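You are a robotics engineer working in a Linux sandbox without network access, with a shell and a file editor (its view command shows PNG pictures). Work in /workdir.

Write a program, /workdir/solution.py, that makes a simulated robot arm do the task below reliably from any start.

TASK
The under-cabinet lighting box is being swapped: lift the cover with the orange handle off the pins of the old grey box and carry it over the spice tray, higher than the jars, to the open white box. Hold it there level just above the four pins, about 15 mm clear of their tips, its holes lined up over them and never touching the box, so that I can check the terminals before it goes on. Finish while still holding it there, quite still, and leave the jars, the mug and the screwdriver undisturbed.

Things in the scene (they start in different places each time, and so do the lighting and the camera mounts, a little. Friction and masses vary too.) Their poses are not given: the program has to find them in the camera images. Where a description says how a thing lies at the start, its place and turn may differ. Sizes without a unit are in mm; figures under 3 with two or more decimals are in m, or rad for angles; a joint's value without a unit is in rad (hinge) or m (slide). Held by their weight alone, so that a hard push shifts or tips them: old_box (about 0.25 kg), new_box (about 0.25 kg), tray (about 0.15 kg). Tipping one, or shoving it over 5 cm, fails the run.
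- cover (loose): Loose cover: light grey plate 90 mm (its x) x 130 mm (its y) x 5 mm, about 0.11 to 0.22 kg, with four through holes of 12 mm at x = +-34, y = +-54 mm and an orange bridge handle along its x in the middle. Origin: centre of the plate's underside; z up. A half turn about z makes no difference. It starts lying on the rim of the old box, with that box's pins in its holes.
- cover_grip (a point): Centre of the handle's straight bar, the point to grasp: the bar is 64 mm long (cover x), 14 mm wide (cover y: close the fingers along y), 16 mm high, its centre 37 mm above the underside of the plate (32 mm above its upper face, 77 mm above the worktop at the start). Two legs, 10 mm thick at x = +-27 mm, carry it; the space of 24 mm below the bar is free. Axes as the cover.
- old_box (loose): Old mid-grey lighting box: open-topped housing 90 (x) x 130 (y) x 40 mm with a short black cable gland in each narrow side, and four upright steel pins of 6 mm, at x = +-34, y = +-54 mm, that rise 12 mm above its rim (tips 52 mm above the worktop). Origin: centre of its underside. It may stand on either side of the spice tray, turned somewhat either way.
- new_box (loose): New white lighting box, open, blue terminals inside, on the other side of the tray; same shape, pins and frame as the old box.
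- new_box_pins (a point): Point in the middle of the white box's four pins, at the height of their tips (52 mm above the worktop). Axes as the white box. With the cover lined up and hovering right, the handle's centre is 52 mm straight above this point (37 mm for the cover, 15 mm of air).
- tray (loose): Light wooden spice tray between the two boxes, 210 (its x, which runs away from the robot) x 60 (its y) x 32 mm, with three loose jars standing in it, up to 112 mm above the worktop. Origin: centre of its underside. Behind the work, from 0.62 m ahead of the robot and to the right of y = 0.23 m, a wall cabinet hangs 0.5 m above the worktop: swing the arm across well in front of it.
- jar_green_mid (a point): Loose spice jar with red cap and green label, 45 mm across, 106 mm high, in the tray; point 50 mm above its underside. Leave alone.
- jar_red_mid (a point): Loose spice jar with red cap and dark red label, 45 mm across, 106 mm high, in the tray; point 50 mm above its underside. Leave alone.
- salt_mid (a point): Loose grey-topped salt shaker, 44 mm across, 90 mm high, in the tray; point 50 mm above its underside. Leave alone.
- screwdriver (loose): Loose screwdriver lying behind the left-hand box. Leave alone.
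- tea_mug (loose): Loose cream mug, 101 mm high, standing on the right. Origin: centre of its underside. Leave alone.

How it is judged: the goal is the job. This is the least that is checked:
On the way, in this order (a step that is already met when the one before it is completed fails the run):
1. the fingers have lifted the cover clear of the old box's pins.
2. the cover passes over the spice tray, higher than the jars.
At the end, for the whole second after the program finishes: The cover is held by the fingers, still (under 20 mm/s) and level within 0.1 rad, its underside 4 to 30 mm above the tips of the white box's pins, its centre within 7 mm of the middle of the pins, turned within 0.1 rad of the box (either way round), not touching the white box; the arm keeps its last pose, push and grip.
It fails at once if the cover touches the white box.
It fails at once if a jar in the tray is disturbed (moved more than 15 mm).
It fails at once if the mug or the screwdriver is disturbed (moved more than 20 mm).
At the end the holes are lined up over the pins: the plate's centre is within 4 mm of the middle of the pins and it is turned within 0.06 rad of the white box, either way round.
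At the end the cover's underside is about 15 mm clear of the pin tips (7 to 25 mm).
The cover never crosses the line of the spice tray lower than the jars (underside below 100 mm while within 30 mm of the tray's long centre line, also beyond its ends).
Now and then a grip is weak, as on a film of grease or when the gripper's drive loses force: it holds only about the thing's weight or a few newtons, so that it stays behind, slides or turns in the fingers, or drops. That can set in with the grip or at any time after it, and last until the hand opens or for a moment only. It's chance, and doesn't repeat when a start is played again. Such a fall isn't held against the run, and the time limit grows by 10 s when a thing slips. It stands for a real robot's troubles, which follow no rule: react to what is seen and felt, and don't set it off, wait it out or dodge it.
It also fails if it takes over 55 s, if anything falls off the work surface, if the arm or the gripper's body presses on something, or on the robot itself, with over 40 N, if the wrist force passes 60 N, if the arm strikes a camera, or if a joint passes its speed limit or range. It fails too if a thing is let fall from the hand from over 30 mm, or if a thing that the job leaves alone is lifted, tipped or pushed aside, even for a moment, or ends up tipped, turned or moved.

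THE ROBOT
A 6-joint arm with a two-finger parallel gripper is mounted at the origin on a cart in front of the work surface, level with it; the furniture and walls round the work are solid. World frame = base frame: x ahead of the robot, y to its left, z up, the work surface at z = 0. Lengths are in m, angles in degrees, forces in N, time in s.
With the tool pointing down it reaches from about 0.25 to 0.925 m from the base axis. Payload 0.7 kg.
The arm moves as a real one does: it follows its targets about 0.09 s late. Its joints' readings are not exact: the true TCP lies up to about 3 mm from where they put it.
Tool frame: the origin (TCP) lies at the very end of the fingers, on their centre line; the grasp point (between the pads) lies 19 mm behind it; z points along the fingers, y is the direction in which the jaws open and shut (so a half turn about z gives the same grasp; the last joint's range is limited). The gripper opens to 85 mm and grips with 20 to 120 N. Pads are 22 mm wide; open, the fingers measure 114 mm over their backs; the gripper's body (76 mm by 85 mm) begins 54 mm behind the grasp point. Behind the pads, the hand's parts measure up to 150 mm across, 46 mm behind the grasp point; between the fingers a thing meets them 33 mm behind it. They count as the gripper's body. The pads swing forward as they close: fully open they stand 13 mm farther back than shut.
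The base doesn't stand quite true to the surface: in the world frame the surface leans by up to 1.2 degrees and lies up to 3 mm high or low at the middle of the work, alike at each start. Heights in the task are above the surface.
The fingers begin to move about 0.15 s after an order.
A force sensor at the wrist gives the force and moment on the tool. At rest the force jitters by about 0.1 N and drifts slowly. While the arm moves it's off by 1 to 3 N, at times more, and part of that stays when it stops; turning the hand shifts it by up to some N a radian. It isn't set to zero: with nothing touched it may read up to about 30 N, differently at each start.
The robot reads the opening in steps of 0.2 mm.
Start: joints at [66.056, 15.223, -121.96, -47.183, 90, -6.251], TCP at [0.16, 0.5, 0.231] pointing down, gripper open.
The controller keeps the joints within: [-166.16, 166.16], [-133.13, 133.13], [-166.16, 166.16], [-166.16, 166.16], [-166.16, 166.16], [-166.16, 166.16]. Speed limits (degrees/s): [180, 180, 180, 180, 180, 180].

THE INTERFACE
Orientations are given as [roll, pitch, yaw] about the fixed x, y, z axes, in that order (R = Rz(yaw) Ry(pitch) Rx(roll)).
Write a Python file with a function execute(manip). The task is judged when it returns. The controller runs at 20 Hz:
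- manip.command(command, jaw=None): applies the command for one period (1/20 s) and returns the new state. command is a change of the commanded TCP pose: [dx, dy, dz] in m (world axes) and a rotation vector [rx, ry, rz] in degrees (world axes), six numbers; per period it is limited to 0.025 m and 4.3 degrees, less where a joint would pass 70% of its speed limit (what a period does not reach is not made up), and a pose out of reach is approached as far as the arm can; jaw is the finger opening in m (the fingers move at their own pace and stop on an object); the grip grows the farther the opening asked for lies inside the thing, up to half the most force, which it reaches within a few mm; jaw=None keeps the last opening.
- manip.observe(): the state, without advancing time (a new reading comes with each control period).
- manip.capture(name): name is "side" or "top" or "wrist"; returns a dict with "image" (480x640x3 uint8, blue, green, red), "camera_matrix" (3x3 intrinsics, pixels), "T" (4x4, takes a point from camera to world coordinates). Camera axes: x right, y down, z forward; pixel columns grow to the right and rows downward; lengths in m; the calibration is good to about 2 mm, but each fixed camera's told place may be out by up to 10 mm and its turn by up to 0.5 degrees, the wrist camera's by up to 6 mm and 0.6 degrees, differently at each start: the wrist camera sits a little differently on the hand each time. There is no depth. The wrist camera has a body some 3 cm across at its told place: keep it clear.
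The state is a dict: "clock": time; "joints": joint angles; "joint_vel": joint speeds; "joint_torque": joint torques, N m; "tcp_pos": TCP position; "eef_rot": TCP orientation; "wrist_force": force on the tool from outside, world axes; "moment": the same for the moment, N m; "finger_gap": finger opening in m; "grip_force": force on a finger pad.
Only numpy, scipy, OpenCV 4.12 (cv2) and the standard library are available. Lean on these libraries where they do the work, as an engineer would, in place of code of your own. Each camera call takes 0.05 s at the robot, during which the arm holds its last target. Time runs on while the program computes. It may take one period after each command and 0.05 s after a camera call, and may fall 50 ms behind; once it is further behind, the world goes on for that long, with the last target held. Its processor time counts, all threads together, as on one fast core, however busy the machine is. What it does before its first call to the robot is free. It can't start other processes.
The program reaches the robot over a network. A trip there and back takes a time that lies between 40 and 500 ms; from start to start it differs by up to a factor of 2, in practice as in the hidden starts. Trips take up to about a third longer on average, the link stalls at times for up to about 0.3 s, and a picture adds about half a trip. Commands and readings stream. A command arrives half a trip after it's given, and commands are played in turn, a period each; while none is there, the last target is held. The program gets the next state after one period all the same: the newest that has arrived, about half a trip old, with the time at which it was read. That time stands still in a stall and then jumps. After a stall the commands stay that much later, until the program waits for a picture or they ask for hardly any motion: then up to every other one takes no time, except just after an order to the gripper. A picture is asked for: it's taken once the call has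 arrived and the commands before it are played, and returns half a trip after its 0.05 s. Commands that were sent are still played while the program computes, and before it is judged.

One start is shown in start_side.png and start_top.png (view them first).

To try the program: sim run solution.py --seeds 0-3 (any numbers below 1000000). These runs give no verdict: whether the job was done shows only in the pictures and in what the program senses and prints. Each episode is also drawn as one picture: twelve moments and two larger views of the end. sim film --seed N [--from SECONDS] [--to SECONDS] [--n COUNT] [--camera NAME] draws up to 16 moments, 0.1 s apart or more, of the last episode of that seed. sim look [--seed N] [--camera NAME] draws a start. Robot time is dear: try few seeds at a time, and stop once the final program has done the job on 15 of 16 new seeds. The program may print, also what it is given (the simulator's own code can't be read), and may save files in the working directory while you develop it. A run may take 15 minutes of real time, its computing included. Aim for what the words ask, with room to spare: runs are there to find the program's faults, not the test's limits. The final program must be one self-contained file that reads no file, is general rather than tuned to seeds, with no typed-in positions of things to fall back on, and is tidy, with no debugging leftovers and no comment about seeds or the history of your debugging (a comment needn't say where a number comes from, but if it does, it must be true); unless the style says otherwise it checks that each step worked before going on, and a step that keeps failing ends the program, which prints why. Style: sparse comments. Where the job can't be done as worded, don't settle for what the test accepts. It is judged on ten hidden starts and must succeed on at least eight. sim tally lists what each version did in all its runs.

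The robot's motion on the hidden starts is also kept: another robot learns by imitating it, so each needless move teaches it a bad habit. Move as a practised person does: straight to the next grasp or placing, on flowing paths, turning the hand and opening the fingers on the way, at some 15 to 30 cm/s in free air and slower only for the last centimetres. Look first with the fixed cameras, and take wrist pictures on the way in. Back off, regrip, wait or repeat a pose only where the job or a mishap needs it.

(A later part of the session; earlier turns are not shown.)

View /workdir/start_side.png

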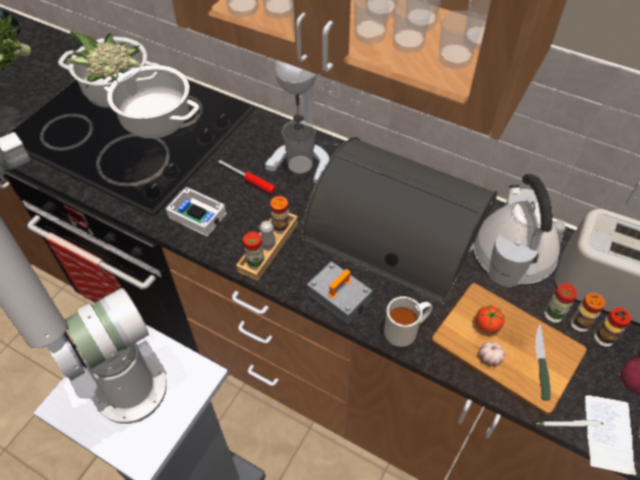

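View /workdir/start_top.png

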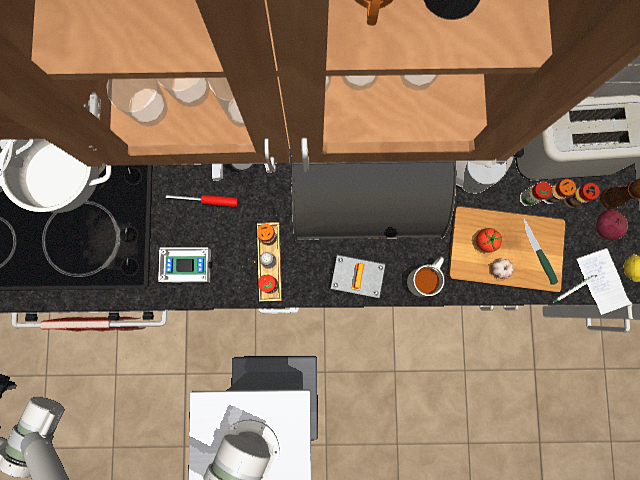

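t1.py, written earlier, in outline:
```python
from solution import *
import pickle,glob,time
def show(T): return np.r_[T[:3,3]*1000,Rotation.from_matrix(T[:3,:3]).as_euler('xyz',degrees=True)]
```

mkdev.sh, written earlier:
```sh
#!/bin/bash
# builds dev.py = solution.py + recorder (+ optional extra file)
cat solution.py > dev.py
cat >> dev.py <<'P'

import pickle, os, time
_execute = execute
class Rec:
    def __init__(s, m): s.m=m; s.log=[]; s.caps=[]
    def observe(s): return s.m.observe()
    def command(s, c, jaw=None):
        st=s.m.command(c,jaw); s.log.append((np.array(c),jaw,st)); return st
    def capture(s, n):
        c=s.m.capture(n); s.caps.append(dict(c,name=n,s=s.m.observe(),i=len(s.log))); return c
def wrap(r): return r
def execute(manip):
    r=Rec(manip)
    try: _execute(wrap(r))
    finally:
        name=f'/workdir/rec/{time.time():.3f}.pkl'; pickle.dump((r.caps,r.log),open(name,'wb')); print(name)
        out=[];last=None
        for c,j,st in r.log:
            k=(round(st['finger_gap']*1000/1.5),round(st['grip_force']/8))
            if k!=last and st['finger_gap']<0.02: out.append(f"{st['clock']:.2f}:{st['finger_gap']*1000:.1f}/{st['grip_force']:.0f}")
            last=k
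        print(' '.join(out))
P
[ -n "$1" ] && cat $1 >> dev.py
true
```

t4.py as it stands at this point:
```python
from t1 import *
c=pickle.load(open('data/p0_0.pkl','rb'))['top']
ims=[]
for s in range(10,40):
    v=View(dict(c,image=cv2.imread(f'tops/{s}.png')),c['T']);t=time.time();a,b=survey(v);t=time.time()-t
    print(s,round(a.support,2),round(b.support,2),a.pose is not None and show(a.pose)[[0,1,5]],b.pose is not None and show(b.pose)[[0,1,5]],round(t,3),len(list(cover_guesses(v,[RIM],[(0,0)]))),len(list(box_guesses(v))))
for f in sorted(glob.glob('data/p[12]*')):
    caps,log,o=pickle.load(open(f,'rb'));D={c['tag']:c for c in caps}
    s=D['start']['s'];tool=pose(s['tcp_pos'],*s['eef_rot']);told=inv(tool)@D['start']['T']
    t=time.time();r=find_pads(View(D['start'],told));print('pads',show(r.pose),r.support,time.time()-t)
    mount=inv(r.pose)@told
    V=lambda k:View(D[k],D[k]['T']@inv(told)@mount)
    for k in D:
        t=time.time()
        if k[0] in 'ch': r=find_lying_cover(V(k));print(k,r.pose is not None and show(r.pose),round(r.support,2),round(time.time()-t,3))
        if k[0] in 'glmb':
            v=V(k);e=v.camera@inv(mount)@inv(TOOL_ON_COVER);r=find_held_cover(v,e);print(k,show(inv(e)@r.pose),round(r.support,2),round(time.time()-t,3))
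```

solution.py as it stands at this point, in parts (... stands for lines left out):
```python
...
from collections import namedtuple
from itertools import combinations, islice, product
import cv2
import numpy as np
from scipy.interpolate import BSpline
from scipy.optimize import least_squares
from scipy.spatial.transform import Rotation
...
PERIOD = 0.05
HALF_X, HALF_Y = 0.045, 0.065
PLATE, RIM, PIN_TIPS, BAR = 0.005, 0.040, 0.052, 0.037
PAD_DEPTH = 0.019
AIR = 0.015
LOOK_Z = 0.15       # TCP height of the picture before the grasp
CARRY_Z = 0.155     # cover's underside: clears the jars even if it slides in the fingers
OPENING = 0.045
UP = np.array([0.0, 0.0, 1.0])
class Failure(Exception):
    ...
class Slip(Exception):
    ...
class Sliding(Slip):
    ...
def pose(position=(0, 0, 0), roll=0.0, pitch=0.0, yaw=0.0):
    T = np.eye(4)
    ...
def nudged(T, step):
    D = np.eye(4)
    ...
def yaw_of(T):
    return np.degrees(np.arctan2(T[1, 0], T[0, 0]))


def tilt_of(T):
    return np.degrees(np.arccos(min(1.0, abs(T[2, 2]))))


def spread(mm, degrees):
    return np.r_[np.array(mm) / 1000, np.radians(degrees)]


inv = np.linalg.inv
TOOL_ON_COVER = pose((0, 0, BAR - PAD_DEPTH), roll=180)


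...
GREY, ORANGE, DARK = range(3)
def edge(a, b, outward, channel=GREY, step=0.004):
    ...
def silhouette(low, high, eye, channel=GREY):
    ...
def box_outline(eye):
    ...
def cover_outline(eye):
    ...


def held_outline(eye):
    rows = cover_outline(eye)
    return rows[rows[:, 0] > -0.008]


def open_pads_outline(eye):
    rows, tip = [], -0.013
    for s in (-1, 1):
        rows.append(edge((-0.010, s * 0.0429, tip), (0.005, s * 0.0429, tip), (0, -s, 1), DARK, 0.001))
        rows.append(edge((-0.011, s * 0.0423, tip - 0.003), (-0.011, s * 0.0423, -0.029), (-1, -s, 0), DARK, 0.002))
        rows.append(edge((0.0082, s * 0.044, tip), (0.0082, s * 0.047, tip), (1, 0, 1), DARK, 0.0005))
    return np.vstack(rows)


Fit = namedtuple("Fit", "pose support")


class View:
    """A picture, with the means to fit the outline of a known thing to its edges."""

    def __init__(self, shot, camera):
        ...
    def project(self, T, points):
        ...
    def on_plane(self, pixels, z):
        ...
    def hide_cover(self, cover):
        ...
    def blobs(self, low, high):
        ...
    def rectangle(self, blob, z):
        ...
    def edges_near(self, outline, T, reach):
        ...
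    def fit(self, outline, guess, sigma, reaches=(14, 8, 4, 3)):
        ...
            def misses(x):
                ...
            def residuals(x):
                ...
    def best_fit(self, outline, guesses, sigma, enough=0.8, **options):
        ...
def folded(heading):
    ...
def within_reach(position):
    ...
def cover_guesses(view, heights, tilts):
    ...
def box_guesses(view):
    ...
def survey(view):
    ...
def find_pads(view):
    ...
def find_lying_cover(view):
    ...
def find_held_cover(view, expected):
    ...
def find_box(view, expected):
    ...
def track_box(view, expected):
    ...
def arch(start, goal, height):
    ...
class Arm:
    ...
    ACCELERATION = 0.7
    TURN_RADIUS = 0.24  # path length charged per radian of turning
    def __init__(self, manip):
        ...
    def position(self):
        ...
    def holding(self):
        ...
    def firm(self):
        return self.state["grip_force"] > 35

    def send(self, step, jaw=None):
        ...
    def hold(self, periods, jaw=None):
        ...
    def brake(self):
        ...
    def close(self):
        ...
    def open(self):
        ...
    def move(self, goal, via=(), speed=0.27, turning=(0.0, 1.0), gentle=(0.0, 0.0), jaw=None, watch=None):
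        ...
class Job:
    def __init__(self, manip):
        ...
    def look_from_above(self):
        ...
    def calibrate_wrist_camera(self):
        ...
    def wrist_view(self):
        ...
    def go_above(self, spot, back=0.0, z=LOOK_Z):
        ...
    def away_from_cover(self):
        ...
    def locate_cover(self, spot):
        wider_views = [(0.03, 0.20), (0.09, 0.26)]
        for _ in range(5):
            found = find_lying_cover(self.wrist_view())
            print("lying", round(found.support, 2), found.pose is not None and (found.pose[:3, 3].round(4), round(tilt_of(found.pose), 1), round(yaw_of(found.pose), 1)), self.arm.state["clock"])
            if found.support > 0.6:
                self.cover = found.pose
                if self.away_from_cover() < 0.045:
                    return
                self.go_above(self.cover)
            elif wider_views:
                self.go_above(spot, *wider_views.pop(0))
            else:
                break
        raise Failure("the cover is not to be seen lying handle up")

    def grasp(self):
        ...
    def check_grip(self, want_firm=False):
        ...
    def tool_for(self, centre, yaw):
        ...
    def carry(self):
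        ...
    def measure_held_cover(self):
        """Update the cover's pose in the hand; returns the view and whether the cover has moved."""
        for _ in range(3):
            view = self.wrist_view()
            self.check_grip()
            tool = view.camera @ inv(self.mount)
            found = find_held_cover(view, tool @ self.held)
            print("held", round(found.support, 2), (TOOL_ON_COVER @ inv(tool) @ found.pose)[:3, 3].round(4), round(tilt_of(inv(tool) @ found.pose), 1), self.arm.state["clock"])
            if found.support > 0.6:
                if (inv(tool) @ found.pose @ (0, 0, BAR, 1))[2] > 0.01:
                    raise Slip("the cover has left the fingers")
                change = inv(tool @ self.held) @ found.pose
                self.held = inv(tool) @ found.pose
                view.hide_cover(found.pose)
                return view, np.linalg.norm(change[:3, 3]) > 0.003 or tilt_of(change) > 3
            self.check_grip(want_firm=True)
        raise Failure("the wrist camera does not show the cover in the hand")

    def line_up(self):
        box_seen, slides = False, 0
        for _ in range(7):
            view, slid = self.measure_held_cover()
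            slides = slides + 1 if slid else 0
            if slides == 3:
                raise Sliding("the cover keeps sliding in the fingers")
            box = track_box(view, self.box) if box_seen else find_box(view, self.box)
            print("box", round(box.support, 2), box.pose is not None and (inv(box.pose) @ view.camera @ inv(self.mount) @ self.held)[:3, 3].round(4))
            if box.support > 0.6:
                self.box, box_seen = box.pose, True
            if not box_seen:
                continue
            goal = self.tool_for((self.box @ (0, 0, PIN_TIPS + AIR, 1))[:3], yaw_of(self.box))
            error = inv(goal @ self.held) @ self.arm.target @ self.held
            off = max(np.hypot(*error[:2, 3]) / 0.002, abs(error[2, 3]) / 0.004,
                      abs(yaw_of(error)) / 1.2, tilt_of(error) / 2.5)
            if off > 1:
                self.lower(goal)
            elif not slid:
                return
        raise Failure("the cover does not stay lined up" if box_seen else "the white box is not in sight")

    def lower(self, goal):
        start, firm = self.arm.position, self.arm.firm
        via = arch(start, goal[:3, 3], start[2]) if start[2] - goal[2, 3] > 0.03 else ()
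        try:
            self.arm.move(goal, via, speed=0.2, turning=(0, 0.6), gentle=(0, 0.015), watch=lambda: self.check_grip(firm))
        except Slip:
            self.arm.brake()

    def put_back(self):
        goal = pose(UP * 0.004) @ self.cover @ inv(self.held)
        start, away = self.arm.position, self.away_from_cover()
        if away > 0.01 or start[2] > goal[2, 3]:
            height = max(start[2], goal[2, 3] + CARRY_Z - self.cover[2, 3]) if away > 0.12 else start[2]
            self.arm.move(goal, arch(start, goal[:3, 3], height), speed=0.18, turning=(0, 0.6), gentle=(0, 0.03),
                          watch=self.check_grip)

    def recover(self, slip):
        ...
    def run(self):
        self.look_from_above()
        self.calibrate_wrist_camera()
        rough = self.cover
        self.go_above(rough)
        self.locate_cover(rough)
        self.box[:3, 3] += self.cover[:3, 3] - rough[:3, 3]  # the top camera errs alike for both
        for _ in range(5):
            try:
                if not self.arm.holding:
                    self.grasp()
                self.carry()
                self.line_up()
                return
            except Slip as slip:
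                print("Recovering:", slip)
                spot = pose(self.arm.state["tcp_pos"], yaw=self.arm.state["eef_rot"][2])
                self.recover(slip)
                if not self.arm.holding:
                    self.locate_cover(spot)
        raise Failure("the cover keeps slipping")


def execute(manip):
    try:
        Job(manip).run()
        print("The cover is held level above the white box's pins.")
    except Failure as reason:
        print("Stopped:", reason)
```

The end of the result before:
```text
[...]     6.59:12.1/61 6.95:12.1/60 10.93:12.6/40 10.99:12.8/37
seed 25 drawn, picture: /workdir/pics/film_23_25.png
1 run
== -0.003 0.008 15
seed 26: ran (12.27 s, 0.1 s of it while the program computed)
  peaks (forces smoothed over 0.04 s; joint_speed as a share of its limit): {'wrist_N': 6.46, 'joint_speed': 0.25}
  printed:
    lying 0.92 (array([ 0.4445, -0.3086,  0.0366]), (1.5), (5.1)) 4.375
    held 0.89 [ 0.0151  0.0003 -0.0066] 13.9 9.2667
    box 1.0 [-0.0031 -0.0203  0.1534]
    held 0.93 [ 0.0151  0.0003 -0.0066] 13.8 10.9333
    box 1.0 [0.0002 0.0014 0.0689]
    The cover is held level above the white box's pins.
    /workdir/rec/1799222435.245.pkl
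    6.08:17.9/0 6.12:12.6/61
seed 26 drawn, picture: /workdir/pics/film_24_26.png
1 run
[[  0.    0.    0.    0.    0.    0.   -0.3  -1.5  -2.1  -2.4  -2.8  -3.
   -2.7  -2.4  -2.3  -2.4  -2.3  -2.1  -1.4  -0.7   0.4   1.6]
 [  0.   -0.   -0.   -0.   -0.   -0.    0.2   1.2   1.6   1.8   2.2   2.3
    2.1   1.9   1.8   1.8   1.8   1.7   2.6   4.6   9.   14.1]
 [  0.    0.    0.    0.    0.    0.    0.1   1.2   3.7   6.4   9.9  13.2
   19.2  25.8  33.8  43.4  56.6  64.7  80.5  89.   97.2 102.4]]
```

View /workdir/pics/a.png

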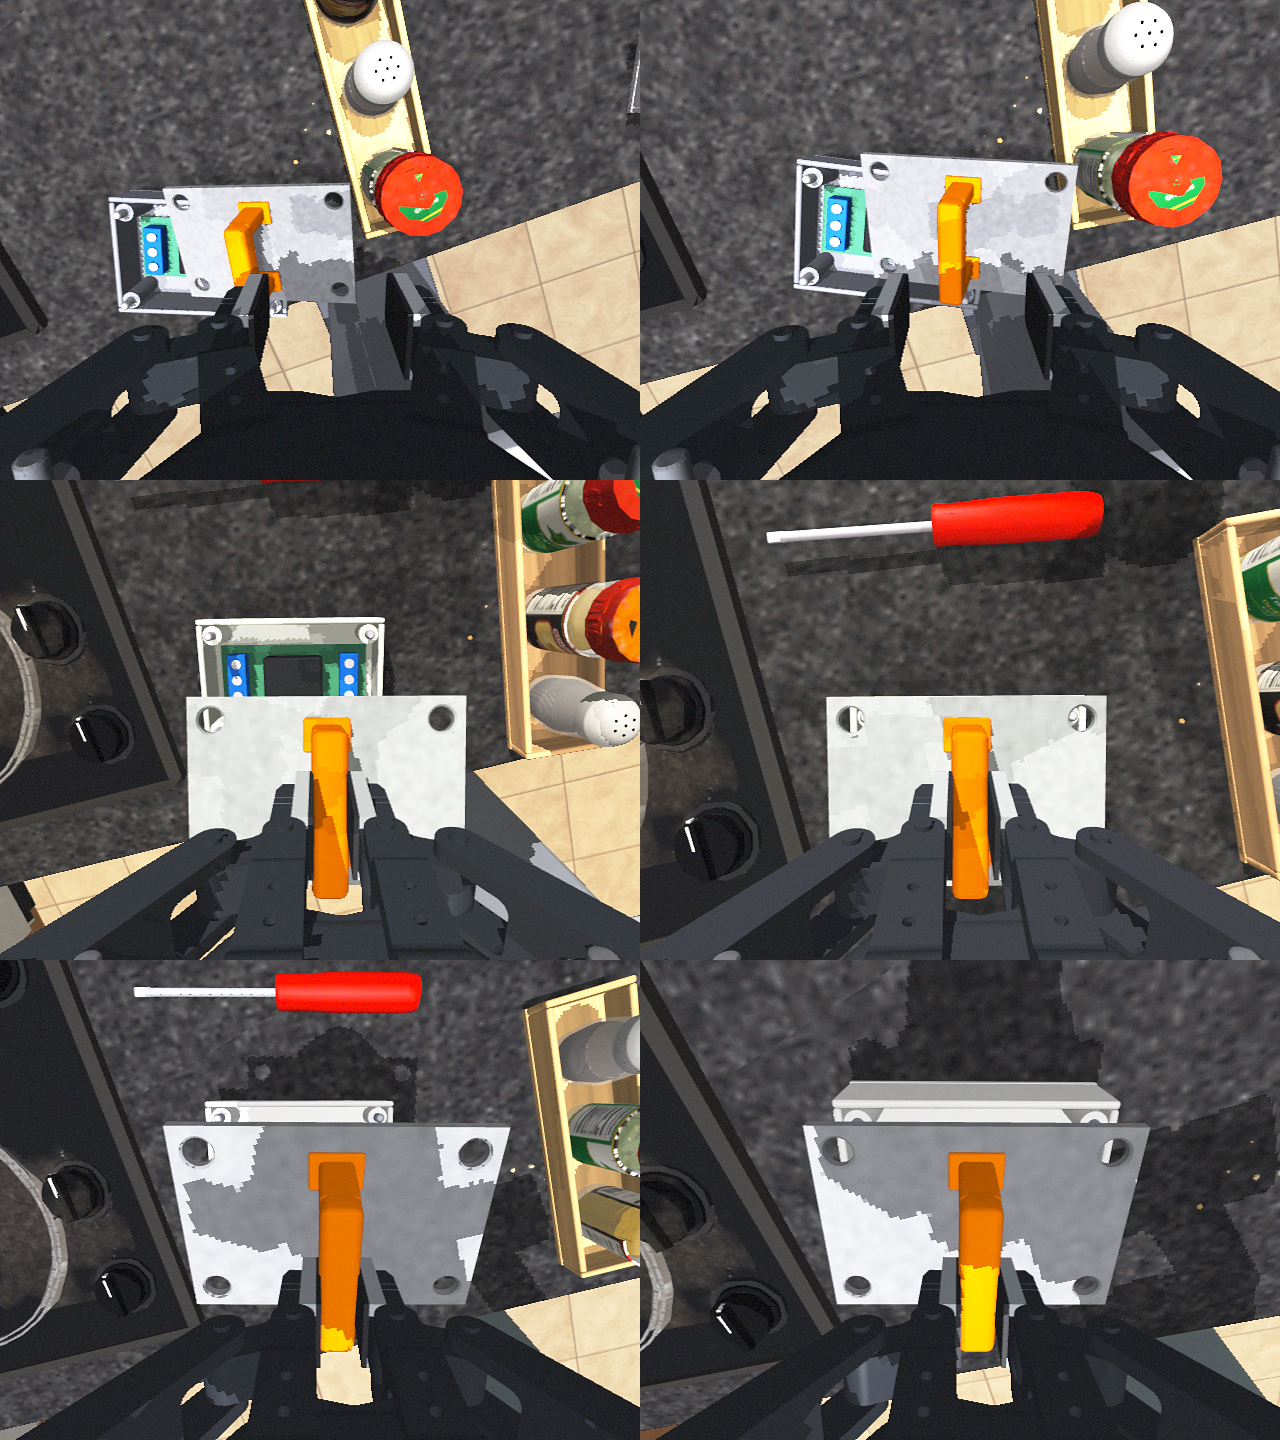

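```bash
cd /workdir; python3 - <<'E'
import re
s=open('solution.py').read()
s=re.sub(r'\n +print\("(lying|held|box)".*','',s)
s=s.replace('self.state["grip_force"] > 35','self.state["grip_force"] > 50')
s=s.replace('''            if found.support > 0.6:
                self.cover = found.pose''','''            if found.support > 0.55:
                self.cover = found.pose''')
s=s.replace("tilt_of(change) > 3","tilt_of(change) > 4")
s=s.replace("speed=0.18, turning","speed=0.24, turning")
i=s.index("    def line_up(");j=s.index("    def lower(")
s=s[:i]+'''    def line_up(self):
        """Lower the cover to its place over the pins; returns its last measured pose relative to the white box."""
        box_seen = slid_before = False
        for _ in range(8):
            view, slid = self.measure_held_cover()
            if slid and slid_before:
                raise Sliding("the cover keeps sliding in the fingers")
            slid_before = slid
            box = track_box(view, self.box) if box_seen else find_box(view, self.box)
            if box.support > 0.6:
                self.box, box_seen = box.pose, True
            if slid or not box_seen:
                continue
            goal = self.tool_for((self.box @ (0, 0, PIN_TIPS + AIR, 1))[:3], yaw_of(self.box))
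            error = inv(goal @ self.held) @ self.arm.target @ self.held
            if (np.hypot(*error[:2, 3]) < 0.002 and abs(error[2, 3]) < 0.004
                    and abs(yaw_of(error)) < 1.2 and tilt_of(error) < 2.5):
                return inv(self.box) @ view.camera @ inv(self.mount) @ self.held
            self.lower(goal)
        raise Failure("the cover does not stay lined up" if box_seen else "the white box is not in sight")

'''+s[j:]
s=s.replace('''                self.line_up()
                return
''','''                return self.line_up()
''')
i=s.index("def execute(")
s=s[:i]+'''def execute(manip):
    job = Job(manip)
    try:
        cover = job.run()
    except Failure as reason:
        print("Stopped:", reason)
        return
    print(f"Holding the cover {1000 * (cover[2, 3] - PIN_TIPS):.1f} mm above the pins, "
          f"{1000 * np.hypot(*cover[:2, 3]):.1f} mm off centre, turned {yaw_of(cover):.1f} deg, "
          f"tilted {tilt_of(cover):.1f} deg, with a {'firm' if job.arm.firm else 'weak'} grip.")
'''
s=s.replace('''def open_pads_outline(eye):
''','''def open_pads_outline(eye):
    """The fully open pads in the tool frame; fitting them corrects the wrist camera's told place."""
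''')
s=s.replace('''def spread(mm, degrees):
''','''def spread(mm, degrees):
    """How far a fit may stray from its guess."""
''')
s=s.replace('''Fit = namedtuple("Fit", "pose support")''','''Fit = namedtuple("Fit", "pose support")  # support: share of the visible outline that lies on edges''')
open('solution.py','w').write(s)
E
cat > back.py <<'E'
_m=Job.measure_held_cover;N=[0]
def m(self):
    v,s=_m(self);N[0]+=1
    return v,s or N[0] in (2,3)
Job.measure_held_cover=m
E
./mkdev.sh back.py; sim run dev.py --seeds 27; cat solution.py; awk 'length>120' solution.py
```

```text
seed 27: ran (24.2 s, 0.1 s of it while the program computed)
  peaks (forces smoothed over 0.04 s; joint_speed as a share of its limit): {'wrist_N': 3.34, 'joint_speed': 0.25}
  printed:
    Recovering: the cover keeps sliding in the fingers
    Holding the cover 15.7 mm above the pins, 1.2 mm off centre, turned 0.2 deg, tilted 0.3 deg, with a firm grip.
    /workdir/rec/1799222499.994.pkl
    6.37:19.3/0 6.40:14.3/0 6.46:12.9/61 16.27:14.3/0 17.82:19.3/0 17.88:12.9/62
seed 27 drawn, picture: /workdir/pics/film_25_27.png
1 run
"""Lift the cover off the old box, carry it over the jars and hold it above the white box's pins."""
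from collections import namedtuple
from itertools import combinations, islice, product

import cv2
import numpy as np
from scipy.interpolate import BSpline
from scipy.optimize import least_squares
from scipy.spatial.transform import Rotation

cv2.setNumThreads(1)

PERIOD = 0.05
HALF_X, HALF_Y = 0.045, 0.065
PLATE, RIM, PIN_TIPS, BAR = 0.005, 0.040, 0.052, 0.037
PAD_DEPTH = 0.019
AIR = 0.015
LOOK_Z = 0.15       # TCP height of the picture before the grasp
CARRY_Z = 0.155     # cover's underside: clears the jars even if it slides in the fingers
OPENING = 0.045
UP = np.array([0.0, 0.0, 1.0])


class Failure(Exception):
    pass


class Slip(Exception):
    pass


class Sliding(Slip):
    pass


def pose(position=(0, 0, 0), roll=0.0, pitch=0.0, yaw=0.0):
    T = np.eye(4)
    T[:3, :3] = Rotation.from_euler("xyz", [roll, pitch, yaw], degrees=True).as_matrix()
    T[:3, 3] = position
    return T


def nudged(T, step):
    D = np.eye(4)
    D[:3, :3] = cv2.Rodrigues(step[3:])[0]
    D[:3, 3] = step[:3]
    return T @ D


def yaw_of(T):
    return np.degrees(np.arctan2(T[1, 0], T[0, 0]))


def tilt_of(T):
    return np.degrees(np.arccos(min(1.0, abs(T[2, 2]))))


def spread(mm, degrees):
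    """How far a fit may stray from its guess."""
    return np.r_[np.array(mm) / 1000, np.radians(degrees)]


inv = np.linalg.inv
TOOL_ON_COVER = pose((0, 0, BAR - PAD_DEPTH), roll=180)


# Outlines: rows of point, tangent, outward direction and image channel, in the thing's frame.

GREY, ORANGE, DARK = range(3)


def edge(a, b, outward, channel=GREY, step=0.004):
    a, b = np.array(a, float), np.array(b, float)
    length = np.linalg.norm(b - a)
    count = max(2, round(length / step))
    points = a + np.outer((np.arange(count) + 0.5) / count, b - a)
    return np.c_[points, np.tile(np.r_[(b - a) / length, outward, channel], (count, 1))]


def silhouette(low, high, eye, channel=GREY):
    bounds = np.array([low, high])
    facing = [eye < bounds[0], eye > bounds[1]]
    rows = []
    for (i, j), side_i, side_j in product(combinations(range(3), 2), (0, 1), (0, 1)):
        if facing[side_i][i] != facing[side_j][j]:
            ends, outward = bounds.copy(), np.zeros(3)
            ends[:, i], ends[:, j] = bounds[side_i, i], bounds[side_j, j]
            outward[i], outward[j] = 2 * side_i - 1, 2 * side_j - 1
            rows.append(edge(*ends, outward, channel))
    return np.vstack(rows)


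def box_outline(eye):
    return silhouette((-HALF_X, -HALF_Y, 0), (HALF_X, HALF_Y, RIM), eye)


def cover_outline(eye):
    rows = []
    for s in (-1, 1):
        rows.append(edge((s * HALF_X, -HALF_Y, PLATE), (s * HALF_X, HALF_Y, PLATE), (s, 0, 0)))
        rows.append(edge((-HALF_X, s * HALF_Y, PLATE), (HALF_X, s * HALF_Y, PLATE), (0, s, 0)))
    rows.append(edge((0.0347, -0.009, 0.006), (0.0347, 0.009, 0.006), (1, 0, 0), ORANGE, 0.001))  # handle's foot
    bar = silhouette((-0.018, -0.007, BAR - 0.006), (0.018, 0.007, BAR + 0.006), eye, ORANGE)
    return np.vstack(rows + [bar[bar[:, 3] != 0]])


def held_outline(eye):
    rows = cover_outline(eye)
    return rows[rows[:, 0] > -0.008]


def open_pads_outline(eye):
    """The fully open pads in the tool frame; fitting them corrects the wrist camera's told place."""
    rows, tip = [], -0.013
    for s in (-1, 1):
        rows.append(edge((-0.010, s * 0.0429, tip), (0.005, s * 0.0429, tip), (0, -s, 1), DARK, 0.001))
        rows.append(edge((-0.011, s * 0.0423, tip - 0.003), (-0.011, s * 0.0423, -0.029), (-1, -s, 0), DARK, 0.002))
        rows.append(edge((0.0082, s * 0.044, tip), (0.0082, s * 0.047, tip), (1, 0, 1), DARK, 0.0005))
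    return np.vstack(rows)


Fit = namedtuple("Fit", "pose support")  # support: share of the visible outline that lies on edges


class View:
    """A picture, with the means to fit the outline of a known thing to its edges."""

    def __init__(self, shot, camera):
        self.image, self.K, self.camera = shot["image"], shot["camera_matrix"], camera
        self.projection = self.K @ inv(camera)[:3]
        blue, _, red = cv2.split(cv2.GaussianBlur(self.image.astype(np.float32), (0, 0), 0.7))
        self.channels = [np.log(blue + 40), np.log((red + 40) / (blue + 40)), -np.log(red + 40)]
        self.visible = np.ones(blue.shape, np.float32)

    def project(self, T, points):
        P = self.projection @ T
        h = points @ P[:, :3].T + P[:, 3]
        return h[:, :2] / h[:, 2:]

    def on_plane(self, pixels, z):
        rays = np.c_[pixels, np.ones(len(pixels))] @ (self.camera[:3, :3] @ inv(self.K)).T
        return self.camera[:3, 3] + rays * (z - self.camera[2, 3]) / rays[:, 2:]

    def hide_cover(self, cover):
        corners = np.array(list(product((-0.15, HALF_X + 0.002), (-HALF_Y - 0.002, HALF_Y + 0.002), (0, PLATE))))
        cv2.fillConvexPoly(self.visible, cv2.convexHull(self.project(cover, corners).round().astype(np.int32)), 0)

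    def blobs(self, low, high):
        mask = cv2.inRange(cv2.cvtColor(self.image, cv2.COLOR_BGR2HSV), low, high)
        mask = cv2.morphologyEx(mask, cv2.MORPH_CLOSE, np.ones((3, 3), np.uint8))
        contours = cv2.findContours(mask, cv2.RETR_EXTERNAL, cv2.CHAIN_APPROX_SIMPLE)[0]
        return [c[:, 0] for c in contours if cv2.contourArea(c) > 40]

    def rectangle(self, blob, z):
        """Centre, length, width and heading of a blob, if it lies at height z."""
        flat = self.on_plane(blob, z)[:, :2].astype(np.float32)
        centre, (length, width), heading = cv2.minAreaRect(flat * 1000)
        if length < width:
            length, width, heading = width, length, heading + 90
        return np.r_[np.array(centre) / 1000, z], length / 1000, width / 1000, heading

    def edges_near(self, outline, T, reach):
        rows = outline((inv(T) @ self.camera)[:3, 3])
        points = rows[:, :3]
        pixels = self.project(T, points)
        normals = (self.project(T, points + 1e-3 * rows[:, 3:6]) - pixels) @ [[0, 1], [-1, 0]]
        outward = self.project(T, points + 1e-3 * rows[:, 6:9]) - pixels
        normals *= (np.sign((normals * outward).sum(1)) / (np.linalg.norm(normals, axis=1) + 1e-9))[:, None]
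        steps = np.arange(-reach - 1, reach + 1.01, 0.25)
        grid = (pixels[:, None] + normals[:, None] * steps[:, None]).astype(np.float32)
        profiles = np.array([cv2.remap(c, grid, None, cv2.INTER_LINEAR) for c in self.channels])
        profiles = profiles[rows[:, 9].astype(int), np.arange(len(rows))]
        visible = cv2.remap(self.visible, grid, None, cv2.INTER_LINEAR) > 0.99
        drop = (profiles[:, :-8] - profiles[:, 8:]) * visible[:, :-8] * visible[:, 8:]
        drop = np.maximum(drop, -0.4 * drop)
        offsets = steps[4:-4][drop.argmax(1)]
        seen = visible[:, len(steps) // 2]
        found = seen & (drop.max(1) > 0.08) & (np.abs(offsets) < reach)
        return points[found], (pixels + normals * offsets[:, None])[found], normals[found], seen.sum()

    def fit(self, outline, guess, sigma, reaches=(14, 8, 4, 3)):
        step = np.zeros(6)
        for reach in reaches:
            points, targets, normals, seen = self.edges_near(outline, nudged(guess, step * sigma), reach)
            if len(points) < 15:
                return Fit(guess, 0.0)

            def misses(x):
                return ((self.project(nudged(guess, x * sigma), points) - targets) * normals).sum(1)

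            def residuals(x):
                r = misses(x) / (reach / 4)
                return np.r_[np.sign(r) * np.sqrt(np.log1p(r * r)), x]

            step = least_squares(residuals, step, method="lm", xtol=1e-2, ftol=1e-3, max_nfev=60).x
        return Fit(nudged(guess, step * sigma), (np.abs(misses(step)) < 1.0).sum() / seen)

    def best_fit(self, outline, guesses, sigma, enough=0.8, **options):
        """Try the guesses in turn, settling for less support the longer it takes."""
        best = Fit(None, 0.0)
        for tried, guess in enumerate(islice(guesses, 150)):
            best = max(best, self.fit(outline, guess, sigma, **options), key=lambda f: f.support)
            if best.support >= enough - min(0.12, 0.015 * tried):
                break
        return best


def folded(heading):
    return (heading + 90) % 180 - 90


def within_reach(position):
    return position[0] > 0.25 and np.hypot(*position[:2]) < 0.8


def cover_guesses(view, heights, tilts):
    handles = view.blobs((6, 170, 90), (32, 255, 255))
    for tilt, z, blob in product(tilts, heights, handles):
        centre, length, width, heading = view.rectangle(blob, z + BAR - 0.008)
        if within_reach(centre) and 0.045 < length < 0.11 and width < 0.6 * length:
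            yield pose(centre, *tilt, folded(heading)) @ pose((0, 0, 0.008 - BAR))


def box_guesses(view):
    for blob in view.blobs((45, 70, 40), (125, 255, 255)):
        centre, length, width, heading = view.rectangle(blob, 0.01)
        if within_reach(centre) and 0.06 < length < 0.13:
            yield pose(centre * (1, 1, 0), yaw=folded(heading + 90))


def survey(view):
    sigma, reaches = spread((8, 8, 0.5), (0.1, 0.1, 8)), (6, 4, 3, 2)
    cover = view.best_fit(cover_outline, cover_guesses(view, [RIM], [(0, 0)]), sigma, reaches=reaches)
    box = view.best_fit(box_outline, box_guesses(view), sigma, reaches=reaches)
    return cover, box


def find_pads(view):
    shifts = sorted(product((-0.006, 0, 0.006), repeat=2), key=np.linalg.norm)
    guesses = [pose((x, y, 0)) for x, y in shifts]
    return view.best_fit(open_pads_outline, guesses, spread((6, 6, 5), (0.01,) * 3), 0.9, reaches=(14, 8, 4, 3))


def find_lying_cover(view):
    tilts = sorted(product((-28, -14, 0, 14, 28), repeat=2), key=np.linalg.norm)
    guesses = cover_guesses(view, (RIM, 0.0, 0.065), tilts)
    return view.best_fit(cover_outline, guesses, spread((10, 10, 15), (8, 8, 6)), reaches=(18, 12, 8, 4, 3))


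def find_held_cover(view, expected):
    sigma = spread((6, 2, 8), (1, 8, 1))
    unmoved = view.fit(held_outline, expected, sigma, reaches=(6, 4, 3))
    if unmoved.support >= 0.8:
        return unmoved
    slides = product((0, -10, 10, -20, 20, -32, 32), (0, -0.006, 0.006), (0, -0.008, -0.016, -0.024))
    guesses = (expected @ pose((x, 0, z + BAR), pitch=pitch) @ pose((0, 0, -BAR)) for pitch, x, z in slides)
    return max(unmoved, view.best_fit(held_outline, guesses, sigma), key=lambda f: f.support)


def find_box(view, expected):
    shifts = sorted(product((-0.016, -0.008, 0, 0.008, 0.016), repeat=2), key=np.linalg.norm)
    guesses = (expected @ pose((x, y, 0)) for x, y in shifts)
    return view.best_fit(box_outline, guesses, spread((8, 8, 5), (0.7, 0.7, 3)), 0.9)


def track_box(view, expected):
    return view.fit(box_outline, expected, spread((1.5, 1.5, 1.5), (0.3, 0.3, 0.7)), reaches=(6, 4, 3))


def arch(start, goal, height):
    """Via points that go straight up to a height, across, and straight down."""
    first, last = np.r_[start[:2], height], np.r_[goal[:2], height]
    across = (last - first) * min(0.5, 0.08 / (np.linalg.norm(last - first) + 1e-9))
    via = []
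    if height - start[2] > 0.01:
        via += [first - UP * min(0.08, 0.9 * (height - start[2])), first, first + across]
    if height - goal[2] > 0.01:
        via += [last - across, last, last - UP * min(0.08, 0.7 * (height - goal[2]))]
    return via


class Arm:
    """Streams smooth paths, keeping track of the commanded pose."""

    ACCELERATION = 0.7
    TURN_RADIUS = 0.24  # path length charged per radian of turning

    def __init__(self, manip):
        self.manip = manip
        self.state = manip.observe()
        self.target = pose(self.state["tcp_pos"], *self.state["eef_rot"])
        self.velocity = np.zeros(6)

    @property
    def position(self):
        return self.target[:3, 3]

    @property
    def holding(self):
        return 0.009 < self.state["finger_gap"] < 0.016

    @property
    def firm(self):
        return self.state["grip_force"] > 50

    def send(self, step, jaw=None):
        self.state = self.manip.command(step, jaw)
        self.velocity = step
        self.target = self.target.copy()
        self.target[:3, 3] += step[:3]
        self.target[:3, :3] = Rotation.from_rotvec(step[3:], degrees=True).as_matrix() @ self.target[:3, :3]

    def hold(self, periods, jaw=None):
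        for _ in range(periods):
            self.send(np.zeros(6), jaw)

    def brake(self):
        if self.velocity.any():
            for step in np.outer((0.7, 0.4, 0.15, 0), self.velocity):
                self.send(step)

    def close(self):
        touched = None
        for _ in range(50):
            self.hold(1, jaw=0.0)
            if touched is None and self.state["finger_gap"] < 0.016:
                touched = self.state["clock"]
            if self.firm or (touched is not None and self.state["clock"] > touched + 0.3):
                return

    def open(self):
        for _ in range(50):
            self.hold(1, jaw=OPENING)
            if self.state["finger_gap"] > OPENING - 0.005:
                return
        raise Failure("the fingers do not open")

    def move(self, goal, via=(), speed=0.27, turning=(0.0, 1.0), gentle=(0.0, 0.0), jaw=None, watch=None):
        """Round the via points, turn within the given share of the way, go slowly for the `gentle` first and last m."""
        controls = [self.position]
        for point in via:
            if np.linalg.norm(point - controls[-1]) > 0.004:
                controls.append(point)
        controls = np.array(controls + [goal[:3, 3]])
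        degree = min(2, len(controls) - 1)
        knots = np.r_[[0] * degree, np.linspace(0, 1, len(controls) - degree + 1), [1] * degree]
        points = BSpline(knots, controls, degree)(np.linspace(0, 1, 200))
        legs = np.diff(points, axis=0)
        lengths = np.linalg.norm(legs, axis=1) + 1e-9
        along = np.r_[0, np.cumsum(lengths)]
        share = np.clip((along / along[-1] - turning[0]) / (turning[1] - turning[0]), 0, 1)
        turn = Rotation.from_matrix(goal[:3, :3] @ self.target[:3, :3].T).as_rotvec()
        turns = np.outer(share * share * (3 - 2 * share), turn)
        costs = np.hypot(lengths, self.TURN_RADIUS * np.linalg.norm(np.diff(turns, axis=0), axis=1))

        bends = np.linalg.norm(np.diff(legs / lengths[:, None], axis=0), axis=1) / costs[1:]
        limits = np.r_[0, np.minimum(speed, np.sqrt(1.0 / (bends + 1e-9))), 0]
        limits = np.where((along < gentle[0]) | (along[-1] - along < gentle[1]), np.minimum(limits, 0.06), limits)
        distance = np.r_[0, np.cumsum(costs)]
        speeds = np.sqrt((limits ** 2 + 2 * self.ACCELERATION * np.abs(distance - distance[:, None])).min(1))
        times = np.r_[0, np.cumsum(2 * costs / (speeds[1:] + speeds[:-1]))]
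        ticks = np.arange(0, times[-1] + PERIOD, PERIOD)
        progress = np.convolve(np.diff(np.interp(ticks, times, distance)), (0.25, 0.5, 0.25))
        path = np.c_[points, np.degrees(turns)]
        samples = np.array([np.interp(np.r_[0, np.cumsum(progress)], distance, column) for column in path.T]).T
        for step in np.diff(samples, axis=0):
            self.send(step, jaw)
            if watch:
                watch()


class Job:
    def __init__(self, manip):
        self.manip = manip
        self.arm = Arm(manip)
        self.cover = self.box = self.held = None
        self.told_mount = self.mount = None

    def look_from_above(self):
        for _ in range(3):
            shot = self.manip.capture("top")
            cover, box = survey(View(shot, shot["T"]))
            if min(cover.support, box.support) > 0.5:
                self.cover, self.box = cover.pose, box.pose
                return
        raise Failure("the top camera does not show both the cover and the white box")

    def calibrate_wrist_camera(self):
        for _ in range(3):
            shot = self.manip.capture("wrist")
            self.told_mount = inv(self.arm.target) @ shot["T"]
            pads = find_pads(View(shot, self.told_mount))
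            if pads.support > 0.55:
                self.mount = inv(pads.pose) @ self.told_mount
                return
        raise Failure("the wrist camera does not show the finger pads")

    def wrist_view(self):
        self.arm.hold(2)
        shot = self.manip.capture("wrist")
        self.arm.state = self.manip.observe()
        return View(shot, shot["T"] @ inv(self.told_mount) @ self.mount)

    def go_above(self, spot, back=0.0, z=LOOK_Z):
        goal = pose((*spot[:2, 3], z), yaw=folded(yaw_of(spot))) @ pose((-back, 0, 0), roll=180)
        self.arm.move(goal, arch(self.arm.position, goal[:3, 3], z), jaw=OPENING)

    def away_from_cover(self):
        return np.linalg.norm(self.arm.position[:2] - self.cover[:2, 3])

    def locate_cover(self, spot):
        wider_views = [(0.03, 0.20), (0.09, 0.26)]
        for _ in range(5):
            found = find_lying_cover(self.wrist_view())
            if found.support > 0.55:
                self.cover = found.pose
                if self.away_from_cover() < 0.045:
                    return
                self.go_above(self.cover)
            elif wider_views:
                self.go_above(spot, *wider_views.pop(0))
            else:
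                break
        raise Failure("the cover is not to be seen lying handle up")

    def grasp(self):
        cover = self.cover if tilt_of(self.cover) > 4 else pose(self.cover[:3, 3], yaw=yaw_of(self.cover))
        goal = cover @ TOOL_ON_COVER
        axis = cover[:3, 2]
        height = (self.arm.position - goal[:3, 3]) @ axis
        via = [goal[:3, 3] + axis * height * share for share in (0.75, 0.35)]
        self.arm.move(goal, via, speed=0.2, turning=(0, 0.6), gentle=(0, 0.015))
        self.held = inv(goal) @ self.cover
        self.arm.close()
        self.check_grip(want_firm=True)

    def check_grip(self, want_firm=False):
        if not self.arm.holding:
            raise Slip("the handle is not between the fingers")
        if want_firm and not self.arm.firm:
            raise Slip("the grip is weak")

    def tool_for(self, centre, yaw):
        return pose(centre, yaw=yaw) @ inv(self.held)

    def carry(self):
        """Carry to just short of the white box, where the cover leaves it in sight of the wrist camera."""
        start = self.arm.position
        across = (self.box[:3, 3] - start) * (1, 1, 0)
        span = np.linalg.norm(across)
        short = 0.02 * (across / max(span, 0.1) + self.box[:3, 0])
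        goal = self.tool_for((*(self.box[:3, 3] - short)[:2], CARRY_Z), yaw_of(self.box))
        rise = max(0.0, goal[2, 3] - start[2])
        # With a weak grip, turning back is the safer way only until the cover nears the jars.
        self.arm.move(goal, arch(start, goal[:3, 3], goal[2, 3]), turning=(0.7 * rise / (rise + span), 1.0),
                      gentle=(0.015, 0), watch=lambda: self.check_grip(want_firm=self.away_from_cover() < 0.06))

    def measure_held_cover(self):
        """Update the cover's pose in the hand; returns the view and whether the cover has moved."""
        for _ in range(3):
            view = self.wrist_view()
            self.check_grip()
            tool = view.camera @ inv(self.mount)
            found = find_held_cover(view, tool @ self.held)
            if found.support > 0.6:
                if (inv(tool) @ found.pose @ (0, 0, BAR, 1))[2] > 0.01:
                    raise Slip("the cover has left the fingers")
                change = inv(tool @ self.held) @ found.pose
                self.held = inv(tool) @ found.pose
                view.hide_cover(found.pose)
                return view, np.linalg.norm(change[:3, 3]) > 0.003 or tilt_of(change) > 4
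            self.check_grip(want_firm=True)
        raise Failure("the wrist camera does not show the cover in the hand")

    def line_up(self):
        """Lower the cover to its place over the pins; returns its last measured pose relative to the white box."""
        box_seen = slid_before = False
        for _ in range(8):
            view, slid = self.measure_held_cover()
            if slid and slid_before:
                raise Sliding("the cover keeps sliding in the fingers")
            slid_before = slid
            box = track_box(view, self.box) if box_seen else find_box(view, self.box)
            if box.support > 0.6:
                self.box, box_seen = box.pose, True
            if slid or not box_seen:
                continue
            goal = self.tool_for((self.box @ (0, 0, PIN_TIPS + AIR, 1))[:3], yaw_of(self.box))
            error = inv(goal @ self.held) @ self.arm.target @ self.held
            if (np.hypot(*error[:2, 3]) < 0.002 and abs(error[2, 3]) < 0.004
                    and abs(yaw_of(error)) < 1.2 and tilt_of(error) < 2.5):
                return inv(self.box) @ view.camera @ inv(self.mount) @ self.held
            self.lower(goal)
        raise Failure("the cover does not stay lined up" if box_seen else "the white box is not in sight")

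    def lower(self, goal):
        start, firm = self.arm.position, self.arm.firm
        via = arch(start, goal[:3, 3], start[2]) if start[2] - goal[2, 3] > 0.03 else ()
        try:
            self.arm.move(goal, via, speed=0.2, turning=(0, 0.6), gentle=(0, 0.015), watch=lambda: self.check_grip(firm))
        except Slip:
            self.arm.brake()

    def put_back(self):
        goal = pose(UP * 0.004) @ self.cover @ inv(self.held)
        start, away = self.arm.position, self.away_from_cover()
        if away > 0.01 or start[2] > goal[2, 3]:
            height = max(start[2], goal[2, 3] + CARRY_Z - self.cover[2, 3]) if away > 0.12 else start[2]
            self.arm.move(goal, arch(start, goal[:3, 3], height), speed=0.24, turning=(0, 0.6), gentle=(0, 0.03),
                          watch=self.check_grip)

    def recover(self, slip):
        """Leave the hand either holding the cover firmly or open and empty."""
        try:
            self.arm.brake()
            self.check_grip()
            self.measure_held_cover()
            if self.arm.firm and not isinstance(slip, Sliding):
                return
            self.put_back()
        except Slip:
            self.arm.brake()
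        self.arm.open()

    def run(self):
        self.look_from_above()
        self.calibrate_wrist_camera()
        rough = self.cover
        self.go_above(rough)
        self.locate_cover(rough)
        self.box[:3, 3] += self.cover[:3, 3] - rough[:3, 3]  # the top camera errs alike for both
        for _ in range(5):
            try:
                if not self.arm.holding:
                    self.grasp()
                self.carry()
                return self.line_up()
            except Slip as slip:
                print("Recovering:", slip)
                spot = pose(self.arm.state["tcp_pos"], yaw=self.arm.state["eef_rot"][2])
                self.recover(slip)
                if not self.arm.holding:
                    self.locate_cover(spot)
        raise Failure("the cover keeps slipping")


def execute(manip):
    job = Job(manip)
    try:
        cover = job.run()
    except Failure as reason:
        print("Stopped:", reason)
        return
    print(f"Holding the cover {1000 * (cover[2, 3] - PIN_TIPS):.1f} mm above the pins, "
          f"{1000 * np.hypot(*cover[:2, 3]):.1f} mm off centre, turned {yaw_of(cover):.1f} deg, "
          f"tilted {tilt_of(cover):.1f} deg, with a {'firm' if job.arm.firm else 'weak'} grip.")
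            self.arm.move(goal, via, speed=0.2, turning=(0, 0.6), gentle=(0, 0.015), watch=lambda: self.check_grip(firm))
```

```bash
cd /workdir; python3 - <<'E'
s=open('solution.py').read()
s=s.replace('''            self.check_grip(want_firm=True)
        raise Failure("the wrist camera does not show the cover''','''            if self.arm.state["grip_force"] < 1:
                raise Slip("the cover has left the fingers")
        raise Failure("the wrist camera does not show the cover''')
s=s.replace('''gentle=(0, 0.015), watch=lambda: self.check_grip(firm))''','''gentle=(0, 0.015),
                          watch=lambda: self.check_grip(firm))''')
open('solution.py','w').write(s)
E
mkdir -p wr; for s in $(seq 40 79); do p=$(sim look --seed $s --camera top | sed 's/picture: //'); mv $p tops/$s.png; p=$(sim look --seed $s --camera wrist | sed 's/picture: //'); mv $p wr/$s.png; done
cat > t7.py <<'E'
from t1 import *
d=pickle.load(open('data/p0_0.pkl','rb'));c=d['top'];w=d['wrist'];told=pickle.load(open('true.pkl','rb'))[1]
for s in range(40,80):
    v=View(dict(c,image=cv2.imread(f'tops/{s}.png')),c['T']);a,b=survey(v)
    t=time.time();p=find_pads(View(dict(w,image=cv2.imread(f'wr/{s}.png')),told));t=time.time()-t
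    print(s,round(a.support,2),round(b.support,2),a.pose is not None and show(a.pose)[[0,1,5]],b.pose is not None and show(b.pose)[[0,1,5]],round(p.support,2),show(p.pose)[:3],round(t,2))
E
python3 t7.py
```

```text
40 1.0 0.8 [ 393.9 -349.2    2.6] [532.7 161.6  -0.3] 0.93 [ 1.2 -4.1  4.8] 0.03
41 1.0 0.87 [ 418.  -197.2   30.7] [484.  146.6   3.3] 0.93 [ 5.4 -0.2 -4. ] 0.02
42 1.0 0.59 [ 430.7 -288.3   -7.3] [515.7 177.6  10.9] 0.91 [ 1.3 -2.5  0.1] 0.02
43 1.0 1.0 [476.7 110.9 -11.2] [ 443.1 -256.7   -9.4] 0.91 [ 6.2 -0.2 -0.7] 0.02
44 1.0 0.97 [421.3 127.3   0.4] [ 417.6 -364.9   14.9] 0.93 [ 1.4 -3.9 -3.9] 0.02
45 1.0 0.91 [ 408.1 -267.5    6. ] [430.3 177.6   3.7] 0.87 [-1.1 -0.4  1.8] 0.03
46 1.0 0.98 [ 459.  -252.4   14.8] [493.9  93.3  12.2] 0.98 [ 5.7 -0.5  0.4] 0.01
47 0.94 0.94 [ 436.6 -354.7  -22.8] [488.1 127.4  17. ] 0.96 [ 4.3 -1.   4. ] 0.01
48 0.99 0.81 [ 434.1 -272.4   -1.4] [394.8  95.5   1.4] 0.98 [ 7.2 -3.7  2.4] 0.01
49 1.0 0.8 [ 392.3 -341.3    1.7] [493.6 114.5  19. ] 1.0 [4.8 2.  0. ] 0.01
50 0.99 0.98 [520.9 155.4  -3.7] [ 418.6 -305.2  -12.3] 0.91 [ 2.1  2.5 -0.1] 0.02
51 0.99 1.0 [435.7 145.5  -2.5] [ 443.8 -278.5  -21. ] 0.93 [ 3.7 -1.9  5.2] 0.01
52 1.0 1.0 [500.5 160.6 -21. ] [ 425.5 -325.5  -22.6] 0.93 [-1.9 -0.7  4.8] 0.01
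53 0.97 1.0 [461.6 166.8  -2.6] [ 419.3 -233.    12. ] 0.93 [ 3.3 -1.   3.3] 0.01
54 0.97 0.77 [ 418.4 -258.1    9.2] [465.7  83.4  19.6] 0.94 [ 2.  -3.2  4.2] 0.01
55 1.0 0.92 [ 429.7 -202.3   21.7] [440.8  83.1 -20.9] 0.93 [ 5.5 -1.5 -3.5] 0.01
56 0.99 0.88 [ 436.6 -301.5   18.2] [486.4 119.6  -6.3] 0.93 [5.5 1.7 2.7] 0.02
57 0.98 0.89 [ 419.4 -267.2  -23.4] [451.4 155.2   9.1] 0.96 [ 5.3 -0.4 -3.8] 0.02
58 1.0 0.96 [526.  102.4   1.4] [ 435.3 -268.4  -17.9] 0.98 [ 5.1 -2.2  0.3] 0.01
59 0.99 0.95 [459.6 179.9   3.6] [ 444.4 -317.7  -20.4] 0.91 [ 4.3 -1.5  1.4] 0.02
60 0.97 1.0 [446.3  63.9  10.3] [ 437.4 -342.8   21.2] 0.83 [6.2 3.3 1.5] 0.05
61 1.0 0.95 [457.4 118.6 -15.2] [ 447.1 -357.6    5. ] 0.93 [-0.6 -3.   1.8] 0.01
62 1.0 1.0 [420.7 118.2 -28.9] [ 432.2 -170.2   11.7] 0.83 [-1.2 -1.4 -1.2] 0.04
63 0.95 0.88 [518.8 120.2  10. ] [ 401.9 -322.2  -11.2] 0.93 [ 0.9 -3.2  1.4] 0.01
64 1.0 1.0 [480.2 120.7 -21.8] [ 388.  -247.2    4.5] 0.83 [ 3.1 -2.1  4.7] 0.04
65 0.91 0.98 [461.6 153.3   0.9] [ 425.  -278.8  -21.5] 0.91 [ 0.6 -3.1 -2.4] 0.01
66 0.99 0.83 [523.3 150.7  -4.2] [ 402.5 -350.8   -3.2] 0.96 [ 2.5 -5.   2.1] 0.02
67 0.97 0.89 [429.1 146.4  14.8] [ 433.3 -349.8   -8.2] 0.98 [-1.8  3.3  2.3] 0.01
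68 1.0 0.94 [ 388.5 -207.4    5.3] [423.  166.  -20.5] 0.94 [ 3.3 -0.5 -1.8] 0.01
69 1.0 0.85 [ 425.7 -277.1   20.6] [485.  138.   -3.8] 0.96 [6.8 0.7 0.6] 0.01
70 1.0 0.95 [ 411.8 -207.3    1.8] [450.1  89.2 -24.8] 0.85 [ 2.  -5.2 -1.5] 0.04
71 1.0 0.95 [ 448.7 -193.5   -4.1] [494.1 163.2 -15.8] 0.91 [ 0.1 -0.3  0.6] 0.01
72 1.0 0.98 [508.1 184.7 -27. ] [ 422.1 -276.1  -20.2] 0.94 [ 5.   0.8 -3.8] 0.01
73 0.88 0.98 [488.1 119.5  40. ] [ 421.8 -284.1  -16.7] 0.85 [ 4.7 -1.6 -0.4] 0.03
74 0.88 0.95 [470.7  82.5 -10.3] [ 450.1 -309.4   11.2] 0.93 [5.  0.3 3.9] 0.01
75 0.96 0.77 [ 405.3 -279.6   14.6] [419.1 170.4  18.4] 0.93 [-2.2 -2.8  1.4] 0.01
76 1.0 0.91 [ 440.  -224.9   20.5] [533.2 160.8  20.2] 0.94 [ 0.4 -3.1 -1.5] 0.01
77 0.99 0.95 [499.6 168.9  -5.7] [ 431.3 -276.5   -3.5] 0.81 [ 0.1 -2.3 -0.5] 0.04
78 1.0 0.96 [502.9  95.9 -11.3] [ 420.6 -249.1   -9.6] 0.94 [-1.9  3.7  1.1] 0.02
79 1.0 1.0 [497.6 110.7 -25.5] [ 420.5 -233.3   -8.1] 0.91 [-2.2 -1.2  2.6] 0.01
```

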